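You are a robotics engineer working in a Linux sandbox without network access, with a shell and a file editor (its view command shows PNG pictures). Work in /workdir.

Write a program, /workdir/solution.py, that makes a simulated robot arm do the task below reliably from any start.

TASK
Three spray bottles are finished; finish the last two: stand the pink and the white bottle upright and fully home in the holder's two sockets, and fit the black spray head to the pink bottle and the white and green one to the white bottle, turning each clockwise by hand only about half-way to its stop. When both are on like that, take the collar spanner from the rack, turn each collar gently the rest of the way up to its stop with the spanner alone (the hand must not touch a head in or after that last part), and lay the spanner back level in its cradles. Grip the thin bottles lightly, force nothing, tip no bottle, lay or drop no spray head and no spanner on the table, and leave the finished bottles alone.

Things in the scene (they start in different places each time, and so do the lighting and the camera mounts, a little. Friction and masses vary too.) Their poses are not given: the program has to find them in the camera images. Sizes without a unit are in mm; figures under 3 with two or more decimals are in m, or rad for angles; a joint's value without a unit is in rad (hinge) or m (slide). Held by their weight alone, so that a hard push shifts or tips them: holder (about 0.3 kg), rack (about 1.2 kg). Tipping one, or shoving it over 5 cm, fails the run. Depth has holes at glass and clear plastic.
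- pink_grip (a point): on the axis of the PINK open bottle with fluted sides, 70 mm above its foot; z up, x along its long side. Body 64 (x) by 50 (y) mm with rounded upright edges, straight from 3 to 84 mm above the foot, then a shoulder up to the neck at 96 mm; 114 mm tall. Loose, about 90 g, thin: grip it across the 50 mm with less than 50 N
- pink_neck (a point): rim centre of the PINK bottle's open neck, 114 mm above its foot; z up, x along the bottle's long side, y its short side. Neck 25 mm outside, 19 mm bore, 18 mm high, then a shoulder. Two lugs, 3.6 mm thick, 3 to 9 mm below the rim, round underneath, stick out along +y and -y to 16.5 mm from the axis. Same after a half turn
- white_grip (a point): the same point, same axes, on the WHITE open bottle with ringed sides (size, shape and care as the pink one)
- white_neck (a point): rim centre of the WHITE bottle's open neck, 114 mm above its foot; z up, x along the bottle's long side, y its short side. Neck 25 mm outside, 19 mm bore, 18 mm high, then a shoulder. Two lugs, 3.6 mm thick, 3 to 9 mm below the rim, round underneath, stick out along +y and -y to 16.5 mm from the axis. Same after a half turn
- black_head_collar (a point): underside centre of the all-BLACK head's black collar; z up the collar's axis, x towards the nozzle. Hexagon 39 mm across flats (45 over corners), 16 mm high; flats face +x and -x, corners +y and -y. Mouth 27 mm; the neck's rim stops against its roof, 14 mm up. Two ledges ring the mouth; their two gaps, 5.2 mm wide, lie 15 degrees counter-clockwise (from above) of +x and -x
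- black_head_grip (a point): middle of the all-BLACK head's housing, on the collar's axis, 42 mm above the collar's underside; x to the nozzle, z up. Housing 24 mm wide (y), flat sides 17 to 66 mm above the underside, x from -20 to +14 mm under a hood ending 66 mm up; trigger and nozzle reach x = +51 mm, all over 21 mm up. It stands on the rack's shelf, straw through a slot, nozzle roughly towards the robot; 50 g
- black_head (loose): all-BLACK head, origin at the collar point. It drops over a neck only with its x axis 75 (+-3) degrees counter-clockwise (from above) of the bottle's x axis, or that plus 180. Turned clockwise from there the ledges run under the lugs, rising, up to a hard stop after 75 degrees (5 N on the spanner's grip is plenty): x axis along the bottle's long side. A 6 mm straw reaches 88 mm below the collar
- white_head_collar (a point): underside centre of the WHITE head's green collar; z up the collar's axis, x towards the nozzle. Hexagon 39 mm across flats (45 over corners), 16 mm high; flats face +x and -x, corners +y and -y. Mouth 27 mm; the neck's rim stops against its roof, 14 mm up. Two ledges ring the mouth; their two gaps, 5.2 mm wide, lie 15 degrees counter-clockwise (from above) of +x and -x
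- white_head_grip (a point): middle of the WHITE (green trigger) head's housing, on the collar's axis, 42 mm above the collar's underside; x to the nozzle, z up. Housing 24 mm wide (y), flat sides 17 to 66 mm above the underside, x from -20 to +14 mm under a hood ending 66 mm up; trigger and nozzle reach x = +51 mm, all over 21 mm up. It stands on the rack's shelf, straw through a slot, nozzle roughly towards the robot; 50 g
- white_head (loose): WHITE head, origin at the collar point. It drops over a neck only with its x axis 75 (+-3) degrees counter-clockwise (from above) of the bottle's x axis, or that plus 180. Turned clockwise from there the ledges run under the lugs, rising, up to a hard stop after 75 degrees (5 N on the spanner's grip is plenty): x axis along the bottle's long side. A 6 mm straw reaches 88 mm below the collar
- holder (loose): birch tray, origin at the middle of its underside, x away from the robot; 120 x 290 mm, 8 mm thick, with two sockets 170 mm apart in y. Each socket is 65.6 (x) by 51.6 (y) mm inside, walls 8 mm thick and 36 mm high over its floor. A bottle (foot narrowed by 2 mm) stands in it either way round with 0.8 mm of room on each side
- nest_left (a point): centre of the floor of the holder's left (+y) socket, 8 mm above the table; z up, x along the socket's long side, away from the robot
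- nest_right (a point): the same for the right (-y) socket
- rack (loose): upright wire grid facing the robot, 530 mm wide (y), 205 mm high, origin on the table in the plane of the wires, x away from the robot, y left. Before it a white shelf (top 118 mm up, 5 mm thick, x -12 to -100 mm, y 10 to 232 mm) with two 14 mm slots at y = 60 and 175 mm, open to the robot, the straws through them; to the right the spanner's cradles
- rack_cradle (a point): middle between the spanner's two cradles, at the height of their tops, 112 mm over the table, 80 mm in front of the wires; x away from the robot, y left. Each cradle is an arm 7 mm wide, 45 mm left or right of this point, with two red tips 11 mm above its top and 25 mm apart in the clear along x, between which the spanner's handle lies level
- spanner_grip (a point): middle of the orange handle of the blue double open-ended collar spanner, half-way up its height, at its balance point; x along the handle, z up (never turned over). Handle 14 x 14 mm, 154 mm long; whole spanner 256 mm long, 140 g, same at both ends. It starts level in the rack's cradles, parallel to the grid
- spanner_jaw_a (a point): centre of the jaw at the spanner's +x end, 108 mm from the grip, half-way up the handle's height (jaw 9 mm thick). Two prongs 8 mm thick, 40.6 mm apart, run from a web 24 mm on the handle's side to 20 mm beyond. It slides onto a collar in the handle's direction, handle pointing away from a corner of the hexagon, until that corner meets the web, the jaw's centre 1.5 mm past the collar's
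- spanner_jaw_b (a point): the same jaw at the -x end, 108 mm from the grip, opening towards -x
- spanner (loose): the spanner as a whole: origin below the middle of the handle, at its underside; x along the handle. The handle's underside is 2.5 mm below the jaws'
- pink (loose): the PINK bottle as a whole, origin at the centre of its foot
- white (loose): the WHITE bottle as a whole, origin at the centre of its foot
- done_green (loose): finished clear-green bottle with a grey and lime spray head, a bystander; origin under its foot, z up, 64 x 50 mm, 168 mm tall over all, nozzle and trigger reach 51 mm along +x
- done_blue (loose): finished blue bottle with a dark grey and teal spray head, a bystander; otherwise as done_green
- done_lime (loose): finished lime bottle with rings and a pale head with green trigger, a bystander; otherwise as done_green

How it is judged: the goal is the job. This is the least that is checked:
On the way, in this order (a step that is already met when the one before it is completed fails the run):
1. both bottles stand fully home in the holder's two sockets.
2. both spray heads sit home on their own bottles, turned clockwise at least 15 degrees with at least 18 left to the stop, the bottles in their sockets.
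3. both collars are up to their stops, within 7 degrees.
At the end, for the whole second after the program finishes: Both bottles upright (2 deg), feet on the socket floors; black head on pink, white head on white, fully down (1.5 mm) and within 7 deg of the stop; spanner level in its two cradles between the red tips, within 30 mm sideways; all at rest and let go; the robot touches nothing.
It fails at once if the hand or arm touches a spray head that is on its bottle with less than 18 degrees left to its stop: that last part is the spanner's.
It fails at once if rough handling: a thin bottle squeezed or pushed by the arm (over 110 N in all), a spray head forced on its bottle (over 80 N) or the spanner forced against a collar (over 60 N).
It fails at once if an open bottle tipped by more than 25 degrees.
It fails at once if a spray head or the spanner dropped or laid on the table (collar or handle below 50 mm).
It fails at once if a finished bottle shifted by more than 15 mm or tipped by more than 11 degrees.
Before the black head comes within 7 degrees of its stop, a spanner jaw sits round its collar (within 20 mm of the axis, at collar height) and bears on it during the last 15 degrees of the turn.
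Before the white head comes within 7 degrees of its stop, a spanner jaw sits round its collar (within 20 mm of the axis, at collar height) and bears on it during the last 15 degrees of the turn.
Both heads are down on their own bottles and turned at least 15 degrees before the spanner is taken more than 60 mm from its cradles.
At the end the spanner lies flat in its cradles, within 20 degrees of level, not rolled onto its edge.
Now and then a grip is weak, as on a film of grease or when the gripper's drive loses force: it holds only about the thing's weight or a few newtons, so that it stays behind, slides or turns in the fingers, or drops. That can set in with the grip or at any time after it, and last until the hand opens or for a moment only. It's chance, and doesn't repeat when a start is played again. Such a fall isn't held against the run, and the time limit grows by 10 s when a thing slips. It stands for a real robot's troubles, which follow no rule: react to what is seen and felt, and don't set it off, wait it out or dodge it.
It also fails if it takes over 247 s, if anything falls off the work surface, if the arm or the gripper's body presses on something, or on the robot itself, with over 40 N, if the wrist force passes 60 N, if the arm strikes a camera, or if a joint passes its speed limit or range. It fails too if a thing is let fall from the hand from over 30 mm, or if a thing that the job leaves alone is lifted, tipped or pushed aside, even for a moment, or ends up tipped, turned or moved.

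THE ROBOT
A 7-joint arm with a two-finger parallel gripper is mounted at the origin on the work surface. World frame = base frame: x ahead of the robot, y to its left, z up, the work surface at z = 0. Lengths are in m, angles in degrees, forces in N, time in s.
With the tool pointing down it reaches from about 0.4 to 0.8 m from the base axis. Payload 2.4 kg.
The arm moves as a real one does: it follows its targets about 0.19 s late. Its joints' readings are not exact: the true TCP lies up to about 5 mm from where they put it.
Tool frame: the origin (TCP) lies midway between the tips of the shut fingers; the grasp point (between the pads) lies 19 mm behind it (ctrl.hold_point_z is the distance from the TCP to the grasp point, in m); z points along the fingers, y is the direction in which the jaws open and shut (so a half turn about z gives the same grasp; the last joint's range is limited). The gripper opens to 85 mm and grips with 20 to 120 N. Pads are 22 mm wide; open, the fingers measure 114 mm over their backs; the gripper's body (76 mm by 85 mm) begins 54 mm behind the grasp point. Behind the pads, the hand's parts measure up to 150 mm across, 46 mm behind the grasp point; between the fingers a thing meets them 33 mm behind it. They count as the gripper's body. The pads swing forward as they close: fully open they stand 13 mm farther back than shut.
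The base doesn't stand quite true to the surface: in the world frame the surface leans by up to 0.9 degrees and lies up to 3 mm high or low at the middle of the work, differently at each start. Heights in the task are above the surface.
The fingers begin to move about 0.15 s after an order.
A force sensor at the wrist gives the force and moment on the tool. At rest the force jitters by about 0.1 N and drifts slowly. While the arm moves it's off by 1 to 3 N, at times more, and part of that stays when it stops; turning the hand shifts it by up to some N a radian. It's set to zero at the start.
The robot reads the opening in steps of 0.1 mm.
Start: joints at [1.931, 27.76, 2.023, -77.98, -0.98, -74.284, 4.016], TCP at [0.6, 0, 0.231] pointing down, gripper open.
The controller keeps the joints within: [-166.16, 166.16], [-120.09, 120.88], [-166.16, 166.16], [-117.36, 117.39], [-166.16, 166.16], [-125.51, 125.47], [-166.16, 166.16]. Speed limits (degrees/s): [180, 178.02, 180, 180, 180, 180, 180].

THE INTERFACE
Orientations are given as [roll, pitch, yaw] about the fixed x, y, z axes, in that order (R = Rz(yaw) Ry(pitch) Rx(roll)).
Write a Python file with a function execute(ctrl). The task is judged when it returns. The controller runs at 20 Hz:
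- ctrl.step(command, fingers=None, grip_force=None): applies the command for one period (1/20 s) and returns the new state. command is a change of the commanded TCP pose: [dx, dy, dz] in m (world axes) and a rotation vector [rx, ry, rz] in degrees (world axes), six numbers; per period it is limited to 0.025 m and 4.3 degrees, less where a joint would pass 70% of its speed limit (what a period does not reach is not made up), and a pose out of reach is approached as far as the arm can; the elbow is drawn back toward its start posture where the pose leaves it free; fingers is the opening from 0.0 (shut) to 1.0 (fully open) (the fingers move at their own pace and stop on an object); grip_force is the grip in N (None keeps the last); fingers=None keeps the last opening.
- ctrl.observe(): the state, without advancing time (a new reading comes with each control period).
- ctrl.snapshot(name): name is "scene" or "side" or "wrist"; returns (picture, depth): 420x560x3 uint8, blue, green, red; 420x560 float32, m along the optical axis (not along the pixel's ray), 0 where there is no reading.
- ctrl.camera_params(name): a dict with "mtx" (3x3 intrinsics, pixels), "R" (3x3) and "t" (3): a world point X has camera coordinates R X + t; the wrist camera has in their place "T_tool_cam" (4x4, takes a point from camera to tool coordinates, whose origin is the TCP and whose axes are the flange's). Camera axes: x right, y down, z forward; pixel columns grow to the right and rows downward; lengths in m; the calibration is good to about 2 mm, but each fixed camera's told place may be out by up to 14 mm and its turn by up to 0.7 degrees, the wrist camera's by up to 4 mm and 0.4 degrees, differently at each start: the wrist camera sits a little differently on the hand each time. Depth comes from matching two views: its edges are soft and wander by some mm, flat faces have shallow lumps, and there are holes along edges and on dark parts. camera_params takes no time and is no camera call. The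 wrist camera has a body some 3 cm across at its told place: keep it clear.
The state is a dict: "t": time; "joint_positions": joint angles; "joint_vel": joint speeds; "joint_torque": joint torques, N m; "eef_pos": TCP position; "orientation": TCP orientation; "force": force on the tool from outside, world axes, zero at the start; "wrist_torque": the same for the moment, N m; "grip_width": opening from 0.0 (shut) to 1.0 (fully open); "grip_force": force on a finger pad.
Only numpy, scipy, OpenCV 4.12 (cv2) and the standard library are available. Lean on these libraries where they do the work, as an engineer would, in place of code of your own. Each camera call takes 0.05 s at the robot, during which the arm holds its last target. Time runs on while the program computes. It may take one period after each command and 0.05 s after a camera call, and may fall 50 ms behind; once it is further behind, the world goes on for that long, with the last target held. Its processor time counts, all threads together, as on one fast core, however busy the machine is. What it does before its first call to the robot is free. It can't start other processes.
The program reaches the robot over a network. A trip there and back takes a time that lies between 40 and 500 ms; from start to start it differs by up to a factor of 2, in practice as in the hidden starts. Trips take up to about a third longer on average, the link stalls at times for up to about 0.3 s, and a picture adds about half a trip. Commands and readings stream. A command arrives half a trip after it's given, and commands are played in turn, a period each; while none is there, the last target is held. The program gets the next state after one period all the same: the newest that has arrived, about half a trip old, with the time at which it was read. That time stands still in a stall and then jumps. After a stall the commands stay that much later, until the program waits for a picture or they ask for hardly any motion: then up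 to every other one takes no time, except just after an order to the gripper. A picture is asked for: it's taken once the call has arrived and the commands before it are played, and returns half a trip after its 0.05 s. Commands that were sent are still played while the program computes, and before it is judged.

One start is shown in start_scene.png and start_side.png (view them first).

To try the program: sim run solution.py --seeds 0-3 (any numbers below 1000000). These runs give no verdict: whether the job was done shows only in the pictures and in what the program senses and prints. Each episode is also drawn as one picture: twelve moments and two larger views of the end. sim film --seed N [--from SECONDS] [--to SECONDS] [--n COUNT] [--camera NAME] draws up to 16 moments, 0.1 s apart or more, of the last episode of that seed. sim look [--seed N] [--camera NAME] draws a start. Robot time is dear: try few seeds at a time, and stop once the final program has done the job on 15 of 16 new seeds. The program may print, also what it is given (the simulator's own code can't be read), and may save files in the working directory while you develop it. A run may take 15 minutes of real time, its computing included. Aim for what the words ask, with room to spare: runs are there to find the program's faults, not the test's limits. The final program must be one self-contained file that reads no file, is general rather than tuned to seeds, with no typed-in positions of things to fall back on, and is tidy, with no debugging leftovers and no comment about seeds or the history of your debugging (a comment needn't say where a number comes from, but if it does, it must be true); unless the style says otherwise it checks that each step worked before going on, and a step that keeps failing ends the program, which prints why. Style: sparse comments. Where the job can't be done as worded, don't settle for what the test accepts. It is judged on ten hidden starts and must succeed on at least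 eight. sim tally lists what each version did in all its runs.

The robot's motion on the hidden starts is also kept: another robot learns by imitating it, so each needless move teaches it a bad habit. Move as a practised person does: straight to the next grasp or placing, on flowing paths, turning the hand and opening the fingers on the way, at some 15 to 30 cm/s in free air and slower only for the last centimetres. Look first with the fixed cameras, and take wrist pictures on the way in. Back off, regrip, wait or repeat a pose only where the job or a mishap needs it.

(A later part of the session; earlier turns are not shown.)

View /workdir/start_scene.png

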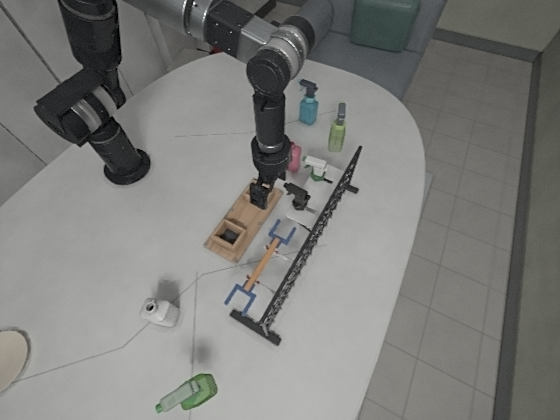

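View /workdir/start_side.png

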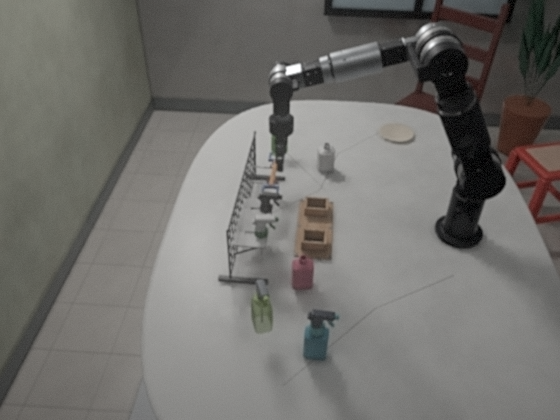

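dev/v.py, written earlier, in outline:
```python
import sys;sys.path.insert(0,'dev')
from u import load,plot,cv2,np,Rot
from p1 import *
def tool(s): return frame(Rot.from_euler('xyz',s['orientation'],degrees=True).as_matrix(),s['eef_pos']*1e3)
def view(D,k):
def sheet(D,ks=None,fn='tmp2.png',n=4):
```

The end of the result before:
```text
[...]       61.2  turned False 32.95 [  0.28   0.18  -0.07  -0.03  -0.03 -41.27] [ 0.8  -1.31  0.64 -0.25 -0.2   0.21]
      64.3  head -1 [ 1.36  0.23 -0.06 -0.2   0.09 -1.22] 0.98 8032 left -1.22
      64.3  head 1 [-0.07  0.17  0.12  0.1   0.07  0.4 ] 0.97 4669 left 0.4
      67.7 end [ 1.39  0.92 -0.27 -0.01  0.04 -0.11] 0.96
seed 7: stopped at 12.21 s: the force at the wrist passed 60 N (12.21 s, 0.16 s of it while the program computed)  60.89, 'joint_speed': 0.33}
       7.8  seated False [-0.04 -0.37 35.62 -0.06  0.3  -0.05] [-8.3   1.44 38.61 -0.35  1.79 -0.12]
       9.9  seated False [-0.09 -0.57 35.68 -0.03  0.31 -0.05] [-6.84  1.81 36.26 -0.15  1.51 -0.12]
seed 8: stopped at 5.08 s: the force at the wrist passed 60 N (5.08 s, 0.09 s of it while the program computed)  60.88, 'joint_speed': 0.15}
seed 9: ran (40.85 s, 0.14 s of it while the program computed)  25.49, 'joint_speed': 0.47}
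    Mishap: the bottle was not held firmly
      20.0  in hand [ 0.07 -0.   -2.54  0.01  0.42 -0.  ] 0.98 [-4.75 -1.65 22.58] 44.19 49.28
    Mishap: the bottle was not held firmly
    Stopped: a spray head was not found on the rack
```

```bash
cd /workdir; awk '/^seed (5|7|8|9):/{p=1} /^seed (4|6):/{p=0} p' dev/o.txt; awk '/^seed 4:/{p=1} /^seed 5:/{p=0} p' dev/o.txt | sed -n 4,32p; python3 - <<'E'
import sys;sys.path.insert(0,'dev')
from v import *
ims=[]
for s in (5,7,8):
    D=load(f'r{s}');sheet(D,list(range(3,7)),'tmp2.png');ims.append(cv2.imread('tmp2.png'))
cv2.imwrite('tmp2.png',np.vstack(ims))
curves(load('r7'),3,13)
E
```

View /workdir/tmp2.png

View /workdir/tmp.png

```text
seed 5: stopped at 10.20 s: the force at the wrist passed 60 N (10.2 s, 0.15 s of it while the program computed)
  peaks (forces smoothed over 0.04 s; joint_speed as a share of its limit): {'wrist_N': 61.07, 'joint_speed': 0.31}
  printed:
    saved 77370212
       0.0 holder [496.25   3.49   0.03  -0.01   0.01  -1.48] [[515.0, -278.0], [511.0, 287.0]] ['pink']
       2.7 pink [ 509.2  -277.89    0.41   -0.     -0.01  -30.26]
       4.5  grip 49.39 35.41
       6.5  in hand [ 0.26 -0.01  0.24  0.   -0.1  -0.  ] 0.99 [ 0.05 -0.21 -1.16] 35.26 49.39
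       6.5  holder moved [-0.21  0.08  0.52  0.02  0.02 -0.1 ] 0.84
       7.8  in hand [-0.09  0.01  0.18 -0.01  0.08 -0.  ] 0.98 [-7.68  3.97 35.8 ] 39.86 49.5
       7.8  seated False [ 0.09 -0.01 35.41 -0.04  0.05  0.04] [-5.84  3.57 33.8   0.66  1.22 -0.06]
       9.0  in hand [ 0.14 -0.03 -0.14  0.03 -0.13  0.01] 0.99 [-0.07 -0.06 -1.26] 35.33 49.39
       9.0  holder moved [ 0.1   0.81 -0.02 -0.01 -0.   -0.03] 0.84
seed 7: stopped at 12.21 s: the force at the wrist passed 60 N (12.21 s, 0.16 s of it while the program computed)
  peaks (forces smoothed over 0.04 s; joint_speed as a share of its limit): {'wrist_N': 60.89, 'joint_speed': 0.33}
  printed:
    saved 76130455
       0.0 holder [491.32  16.61   0.1   -0.     0.02  -2.14] [[446.0, -306.0], [479.0, 297.0]] ['pink']
       2.8 white [ 444.41 -310.62    0.57   -0.     -0.     29.01]
       4.5  grip 49.39 36.28
       6.6  in hand [-0.43  0.02 -0.14 -0.02  0.18  0.  ] 0.98 [ 0.19 -0.11 -0.68] 35.2 49.39
       6.6  holder moved [ 0.45  2.75  0.49 -0.01  0.02 -0.03] 0.94
       7.8  in hand [-0.47  0.02  0.18 -0.02  0.34 -0.  ] 0.99 [-9.9   0.74 41.37] 40.42 49.5
       7.8  seated False [-0.04 -0.37 35.62 -0.06  0.3  -0.05] [-8.3   1.44 38.61 -0.35  1.79 -0.12]
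       8.8  in hand [ 0.28  0.02 -0.15 -0.01 -0.23 -0.  ] 0.98 [-0.09  0.03 -1.28] 35.28 49.39
       8.8  holder moved [-0.01  0.68 -0.08 -0.02  0.01 -0.04] 0.96
       9.9  in hand [-0.42 -0.02  0.17  0.01  0.34 -0.  ] 0.98 [-8.73  1.81 39.14] 40.15 49.5
       9.9  seated False [-0.09 -0.57 35.68 -0.03  0.31 -0.05] [-6.84  1.81 36.26 -0.15  1.51 -0.12]
      10.9  in hand [ 0.42 -0.01 -0.14 -0.   -0.36 -0.  ] 0.98 [ 0.01  0.13 -1.16] 35.28 49.39
      10.9  holder moved [-0.01  0.97 -0.02  0.    0.02 -0.01] 0.94
seed 8: stopped at 5.08 s: the force at the wrist passed 60 N (5.08 s, 0.09 s of it while the program computed)
  peaks (forces smoothed over 0.04 s; joint_speed as a share of its limit): {'wrist_N': 60.88, 'joint_speed': 0.15}
  printed:
    saved 72237697
       0.0 holder [484.26  31.88  -0.03  -0.01   0.03   3.22] [[454.0, -348.0], [535.0, 270.0]] ['white']
       2.9 white [ 442.46 -341.05    0.16    0.      0.     -7.48]
       4.4  grip 49.39 36.92
seed 9: ran (40.85 s, 0.14 s of it while the program computed)
  peaks (forces smoothed over 0.04 s; joint_speed as a share of its limit): {'wrist_N': 25.49, 'joint_speed': 0.47}
  printed:
    saved 83029546
       0.0 holder [498.32  -9.66  -0.13   0.01   0.01   3.04] [[529.0, -266.0], [481.0, 332.0]] ['pink']
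       2.5 pink [ 529.64 -274.6    -0.59   -0.     -0.01   32.98]
       4.4  grip 49.5 35.81
       5.4  in hand [ 0.21  0.03 -0.23 -0.02 -0.14 -0.  ] 0.99 [-0.12  0.27 -0.37] 5.31 49.94
    Mishap: the bottle was not held firmly
       8.4 pink [ 529.91 -275.21   -0.66   -0.01   -0.01   33.49]
      10.2  grip 49.39 36.86
      12.1  in hand [-0.27 -0.01 -0.17  0.   -0.05 -0.  ] 0.98 [-0.26 -0.43 -1.34] 35.51 49.39
      12.1  holder moved [-0.26  0.06  0.11  0.02  0.   -0.09] 1.0
      14.3  in hand [ 0.01  0.01 -0.06 -0.   -0.    0.  ] 0.82 [-0.22 -0.24 -1.21] 35.53 49.39
      14.3  seated True [0.01 0.06 0.06 0.01 0.   0.  ] [-0.03  0.04  0.08 -0.01  0.   -0.01]
      17.5 white [477.07 326.85  -1.62  -0.     0.02   3.48]
      19.0  grip 49.39 36.27
      20.0  in hand [ 0.07 -0.   -2.54  0.01  0.42 -0.  ] 0.98 [-4.75 -1.65 22.58] 44.19 49.28
    Mishap: the bottle was not held firmly
      21.9 white [477.62 326.46  -1.65  -0.    -0.     2.51]
      23.4  grip 49.5 35.75
      25.6  in hand [-1.28 -0.01 -0.42 -0.    0.57  0.01] 0.99 [-0.04 -0.45 -0.99] 34.28 49.5
      25.6  holder moved [-0.27 -0.12 -0.64 -0.04  0.01  0.03] 0.98
      27.9  in hand [-0.07  0.02  0.04 -0.01  0.06  0.  ] 0.82 [-0.34 -0.48  0.85] 34.5 49.5
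      27.9  seated True [ 0.03  0.11  0.14  0.    0.04 -0.  ] [-0.07 -0.12  0.99 -0.04  0.06  0.01]
      30.1 pink head [644.77  85.47 116.76   0.01  -0.01 170.49] 0.98
      31.5  grip 23.54 44.74
      34.3  in hand [ 0.02 -0.04  0.1   0.02  0.06  0.01] 0.99 [-0.23  0.34 -0.54] 44.03 23.54
      34.3  holder moved [ 0.82  0.7   0.71  0.02 -0.04  0.05] 0.96
      34.3  neck [ 0.16 -0.12 -0.39  0.01 -0.06 -0.5 ] 0.92 [ 0.17 -0.07 -0.32  0.02 -0.06 -0.49]
      37.1  down True [ 0.02 -0.13  0.87 -0.03  0.   -0.  ] [ 0.06 -0.08  0.24 -0.   -0.    0.  ]
      38.9  in hand [-0.02 -0.01  0.    0.01 -0.06  0.  ] 0.99 [-1.51 -0.21  5.75] 44.75 23.54
      38.9  turned [  -0.14   -0.03   99.05   -0.06    0.   -142.83] [-0.43 -0.58  3.75 -0.04  0.11  0.02]
    Stopped: a spray head was not found on the rack
seed 4 drawn, picture: /workdir/pics/film_49_4.png
seed 5 drawn, picture: /workdir/pics/film_49_5.png
seed 6 drawn, picture: /workdir/pics/film_49_6.png
seed 7 drawn, picture: /workdir/pics/film_49_7.png
seed 8 drawn, picture: /workdir/pics/film_49_8.png
seed 9 drawn, picture: /workdir/pics/film_49_9.png
6 run
    saved 80782964
       0.0 holder [499.74   4.32   0.22   0.     0.03  -3.47] [[492.0, -311.0], [505.0, 337.0]] ['white']
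       2.5 pink [ 491.12 -311.68    0.68   -0.     -0.01  -24.11]
       4.3  grip 49.5 35.51
       6.5  in hand [ 0.46  0.03 -4.48  0.02 -0.33 -0.08] 0.99 [ 0.15 -0.17 -1.12] 41.19 49.17
       6.5  holder moved [ 0.14 -0.08  0.37 -0.02  0.06  0.04] 0.99
       8.6  in hand [ 0.32 -0.01 -0.08 -0.   -0.21 -0.  ] 0.82 [-0.08 -0.13 -1.19] 41.2 49.17
       8.6  seated True [ 0.22 -0.01  0.28  0.   -0.21  0.  ] [-0.36 -0.02  0.17 -0.   -0.01  0.  ]
      11.5 white [506.97 338.74  -2.02  -0.     0.    30.73]
      13.3  grip 49.5 34.61
      15.5  in hand [-0.21  0.05  0.23 -0.02  0.31  0.01] 0.98 [-0.13  0.39 -0.61] 34.65 49.5
      15.5  holder moved [-0.02  0.01 -0.59 -0.04  0.06 -0.06] 0.98
      17.7  in hand [ 0.1  -0.01  0.02  0.02 -0.02  0.  ] 0.82 [-0.24 -0.61 -0.23] 34.5 49.5
      17.7  seated True [ 0.16 -0.08  0.31  0.02 -0.02 -0.  ] [-0.31 -0.59  0.46 -0.15  0.11 -0.02]
      19.7 white head [647.99  59.84 117.41   0.01  -0.01 174.29] 0.98
      21.0  grip 23.54 44.83
      21.8  in hand [ 0.17 -0.02 -1.22  0.01  0.03  0.  ] 0.99 [-0.12  0.19  0.34] 1.31 23.98
    Mishap: the spray head was not held firmly
      24.3 white head [648.02  60.19 117.54   0.    -0.   173.57] 0.98
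      25.6  grip 23.54 44.66
      28.2  in hand [ 0.09 -0.06 -0.75  0.02 -0.03  0.01] 0.99 [ 0.53 -0.24 -0.73] 44.02 23.54
      28.2  holder moved [ 0.4   0.32 -0.04  0.04 -0.03  0.02] 0.95
      28.2  neck [ 0.04  0.11 -0.47  0.03 -0.05  0.22] 0.91 [ 0.2   0.03 -0.16  0.05 -0.07  0.22]
      30.9  down True [ 0.08 -0.13  0.6  -0.03 -0.01 -0.  ] [-0.03  0.02  0.18 -0.   -0.    0.  ]
      32.5  in hand [-0.01 -0.    0.02 -0.   -0.01  0.  ] 0.98 [ 0.01 -0.31  0.38] 44.32 23.54
      32.5  turned [  -0.17   -0.24   99.48    0.1    -0.02 -145.63] [-0.23 -0.12  0.83 -0.02 -0.01 -0.  ]
      34.8 pink head [651.24 174.61 116.68   0.01  -0.01 178.17] 0.99
      36.1  grip 23.54 44.51
      39.0  in hand [-0.08 -0.04  0.27  0.01  0.15  0.01] 0.99 [ 0.62 -0.45 -0.89] 44.02 23.54
```

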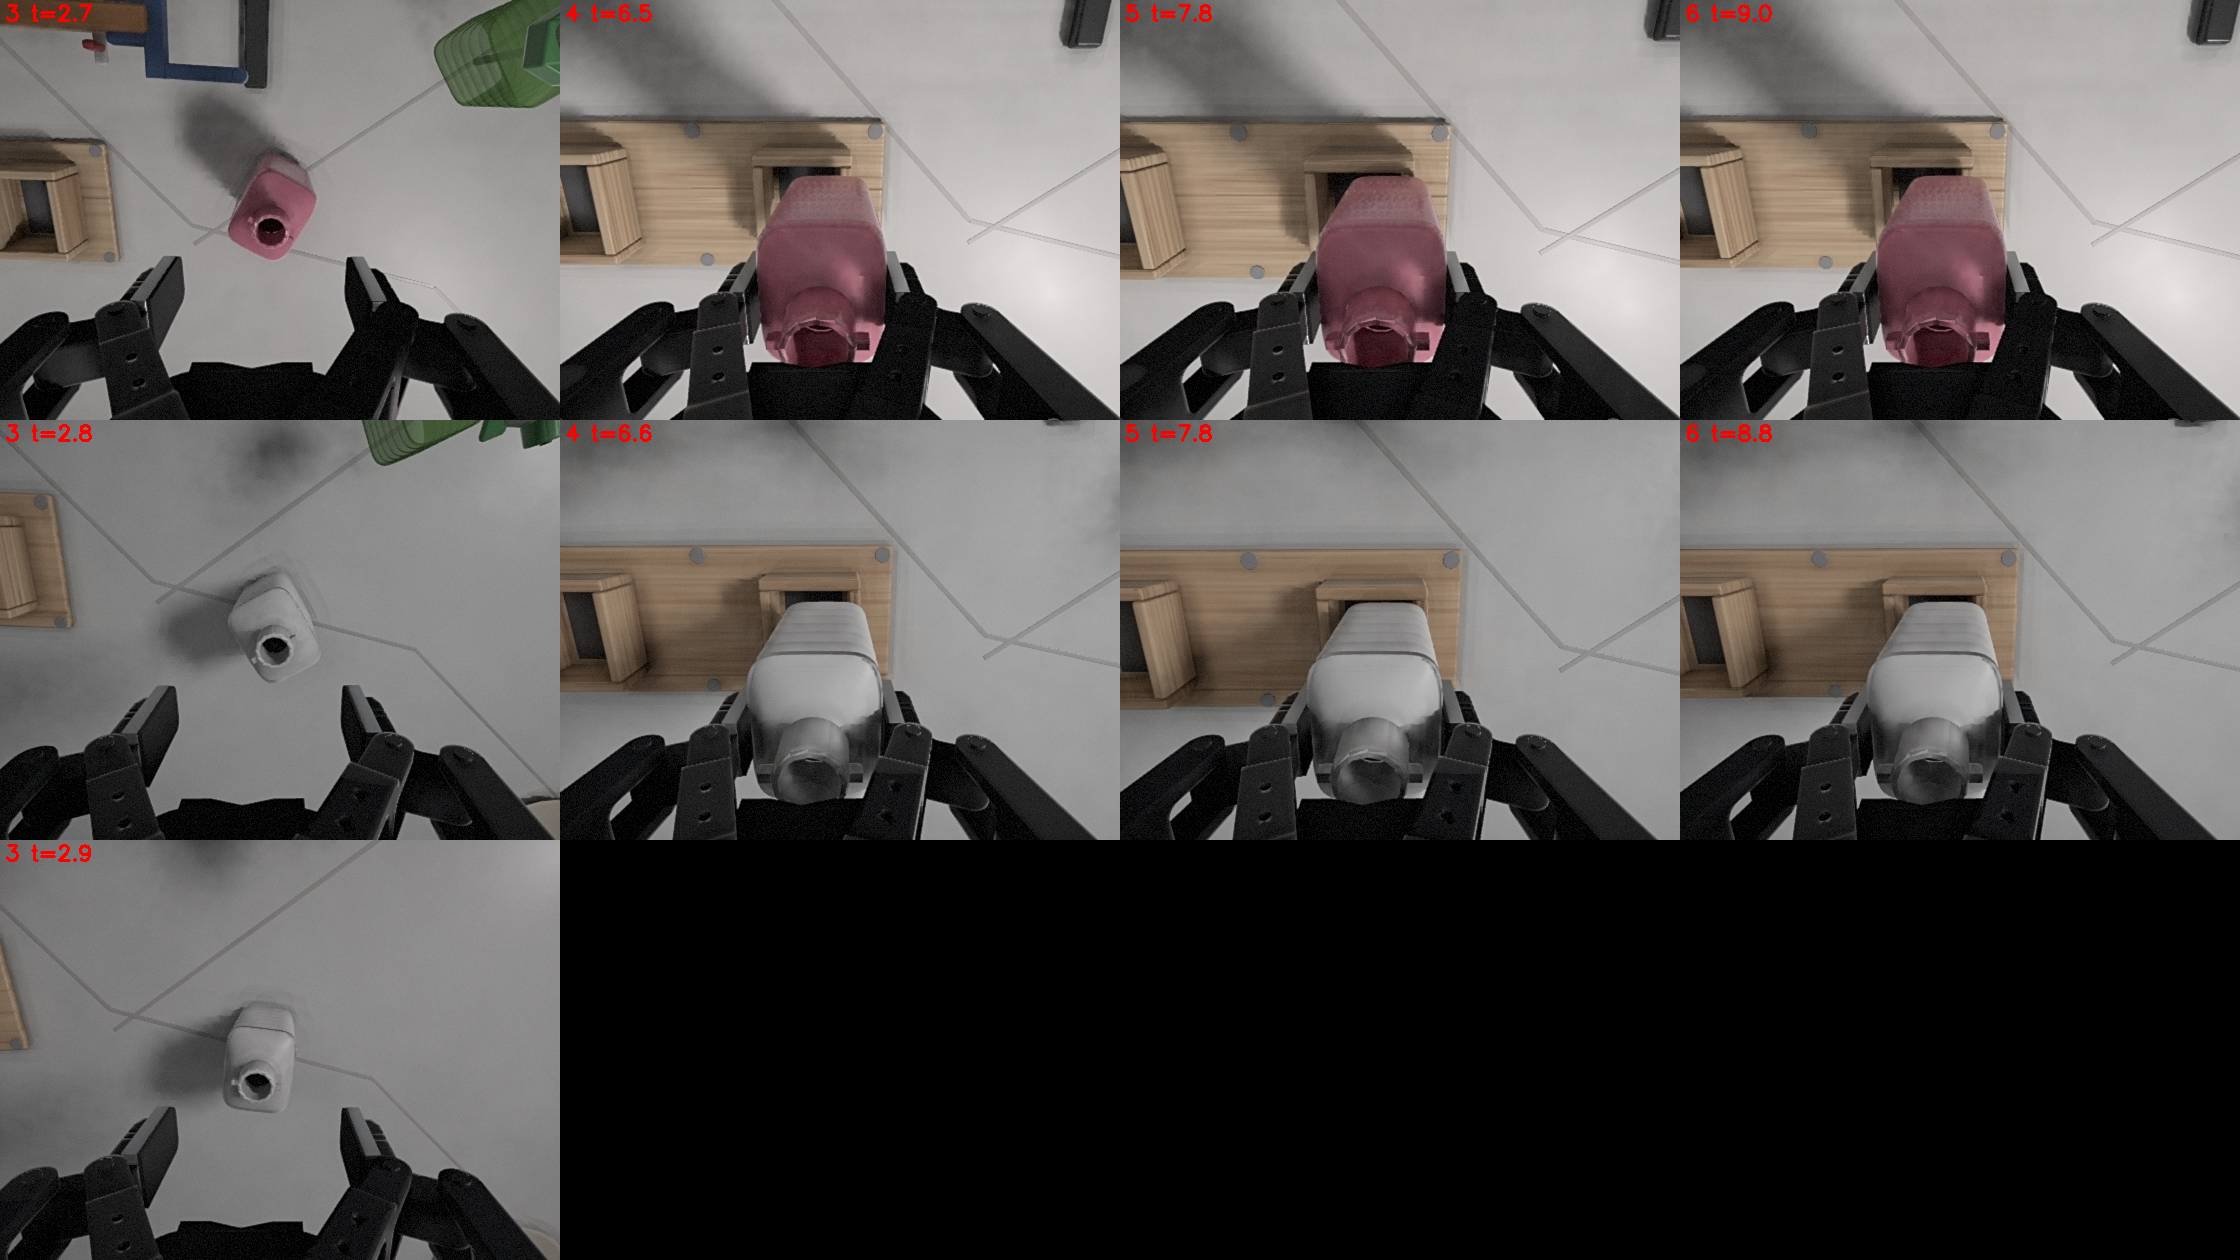

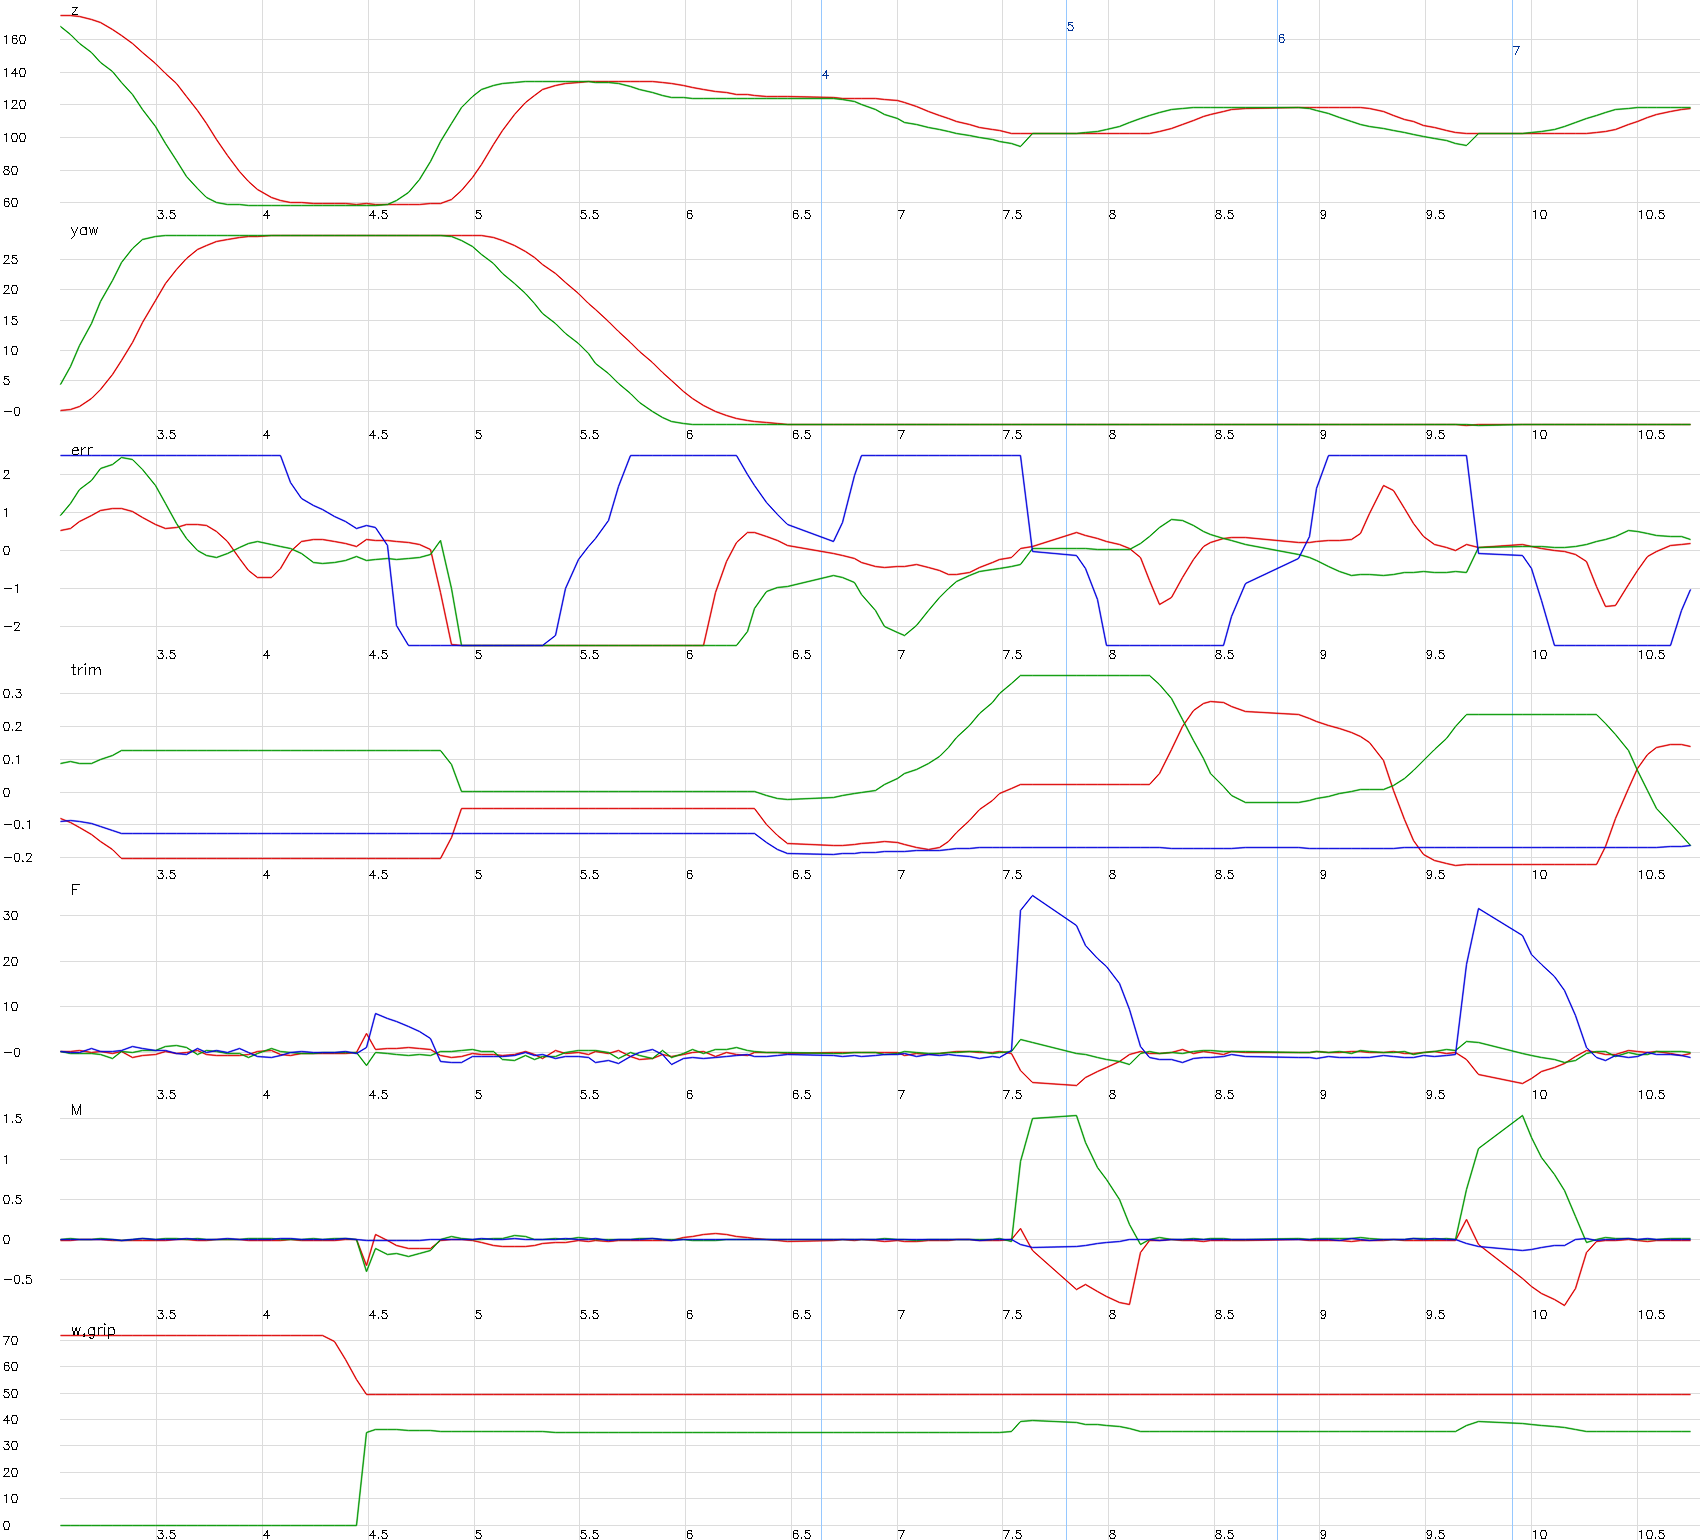

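```bash
cd /workdir; cat > dev/ev.py <<'E'
import sys;sys.path.insert(0,'dev')
from v import *
for n in sys.argv[1:]:
    D=load('r'+n);t0=None;base=None;last=None
    for g,s,st,f in D['log']:
        if f is not None: t0=st['t'] if f==0 else None;base=None
        gf=st['grip_force'];w=st['grip_width']*85.4
        if t0 is not None:
            if base is None:
                if gf>1 and st['t']>t0+.3: base=last=(gf,w);print(n,'grip at %.2f: %.1f N %.1f'%(st['t'],gf,w)) if gf<19 else None
            elif abs(gf-last[0])>.15*base[0] or abs(w-last[1])>1:
                M=inv(D['level'])@tool(st);print(n,'  +%.2f t=%.2f: %.1f N (of %.0f) w %.1f z %.1f'%(st['t']-t0,st['t'],gf,base[0],w,M[2,3]),st['force']);last=(gf,w)
E
python3 dev/ev.py 4 6 9; python3 dev/v.py 4 3.5 9
```

View /workdir/tmp.png

```text
4   +1.45 t=5.17: 15.7 N (of 36) w 49.7 z 126.4 [ 0.54 -0.25 -0.86]
4   +1.51 t=5.22: 10.1 N (of 36) w 49.8 z 130.5 [ 0.73 -0.36 -1.65]
4   +1.60 t=5.32: 41.1 N (of 36) w 49.2 z 133.3 [ 0.21  0.1  -0.48]
4   +0.59 t=21.22: 18.4 N (of 45) w 23.9 z 140.6 [ 0.32 -0.28  1.87]
4   +0.65 t=21.27: 2.5 N (of 45) w 24.0 z 140.5 [-0.05  0.35 -0.17]
6 grip at 44.31: 1.5 N 14.0
6   +0.52 t=44.36: 69.2 N (of 1) w 12.7 z 102.0 [ 0.48 -0.99 -2.14]
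6   +0.57 t=44.41: 69.6 N (of 1) w 12.7 z 102.0 [ 0.67 -0.83  0.32]
6   +1.42 t=45.26: 69.4 N (of 1) w 12.7 z 141.6 [ 1.24 -2.32 -0.71]
9   +0.72 t=4.62: 7.4 N (of 35) w 49.9 z 57.4 [ 0.15 -0.06  0.58]
9   +0.63 t=19.20: 24.9 N (of 38) w 49.6 z 56.5 [0.4  0.24 0.3 ]
9   +0.70 t=19.27: 7.0 N (of 38) w 49.9 z 56.2 [0.47 0.19 0.03]
9   +0.85 t=19.42: 41.1 N (of 38) w 49.3 z 61.1 [ 0.04  0.24 -2.1 ]
```

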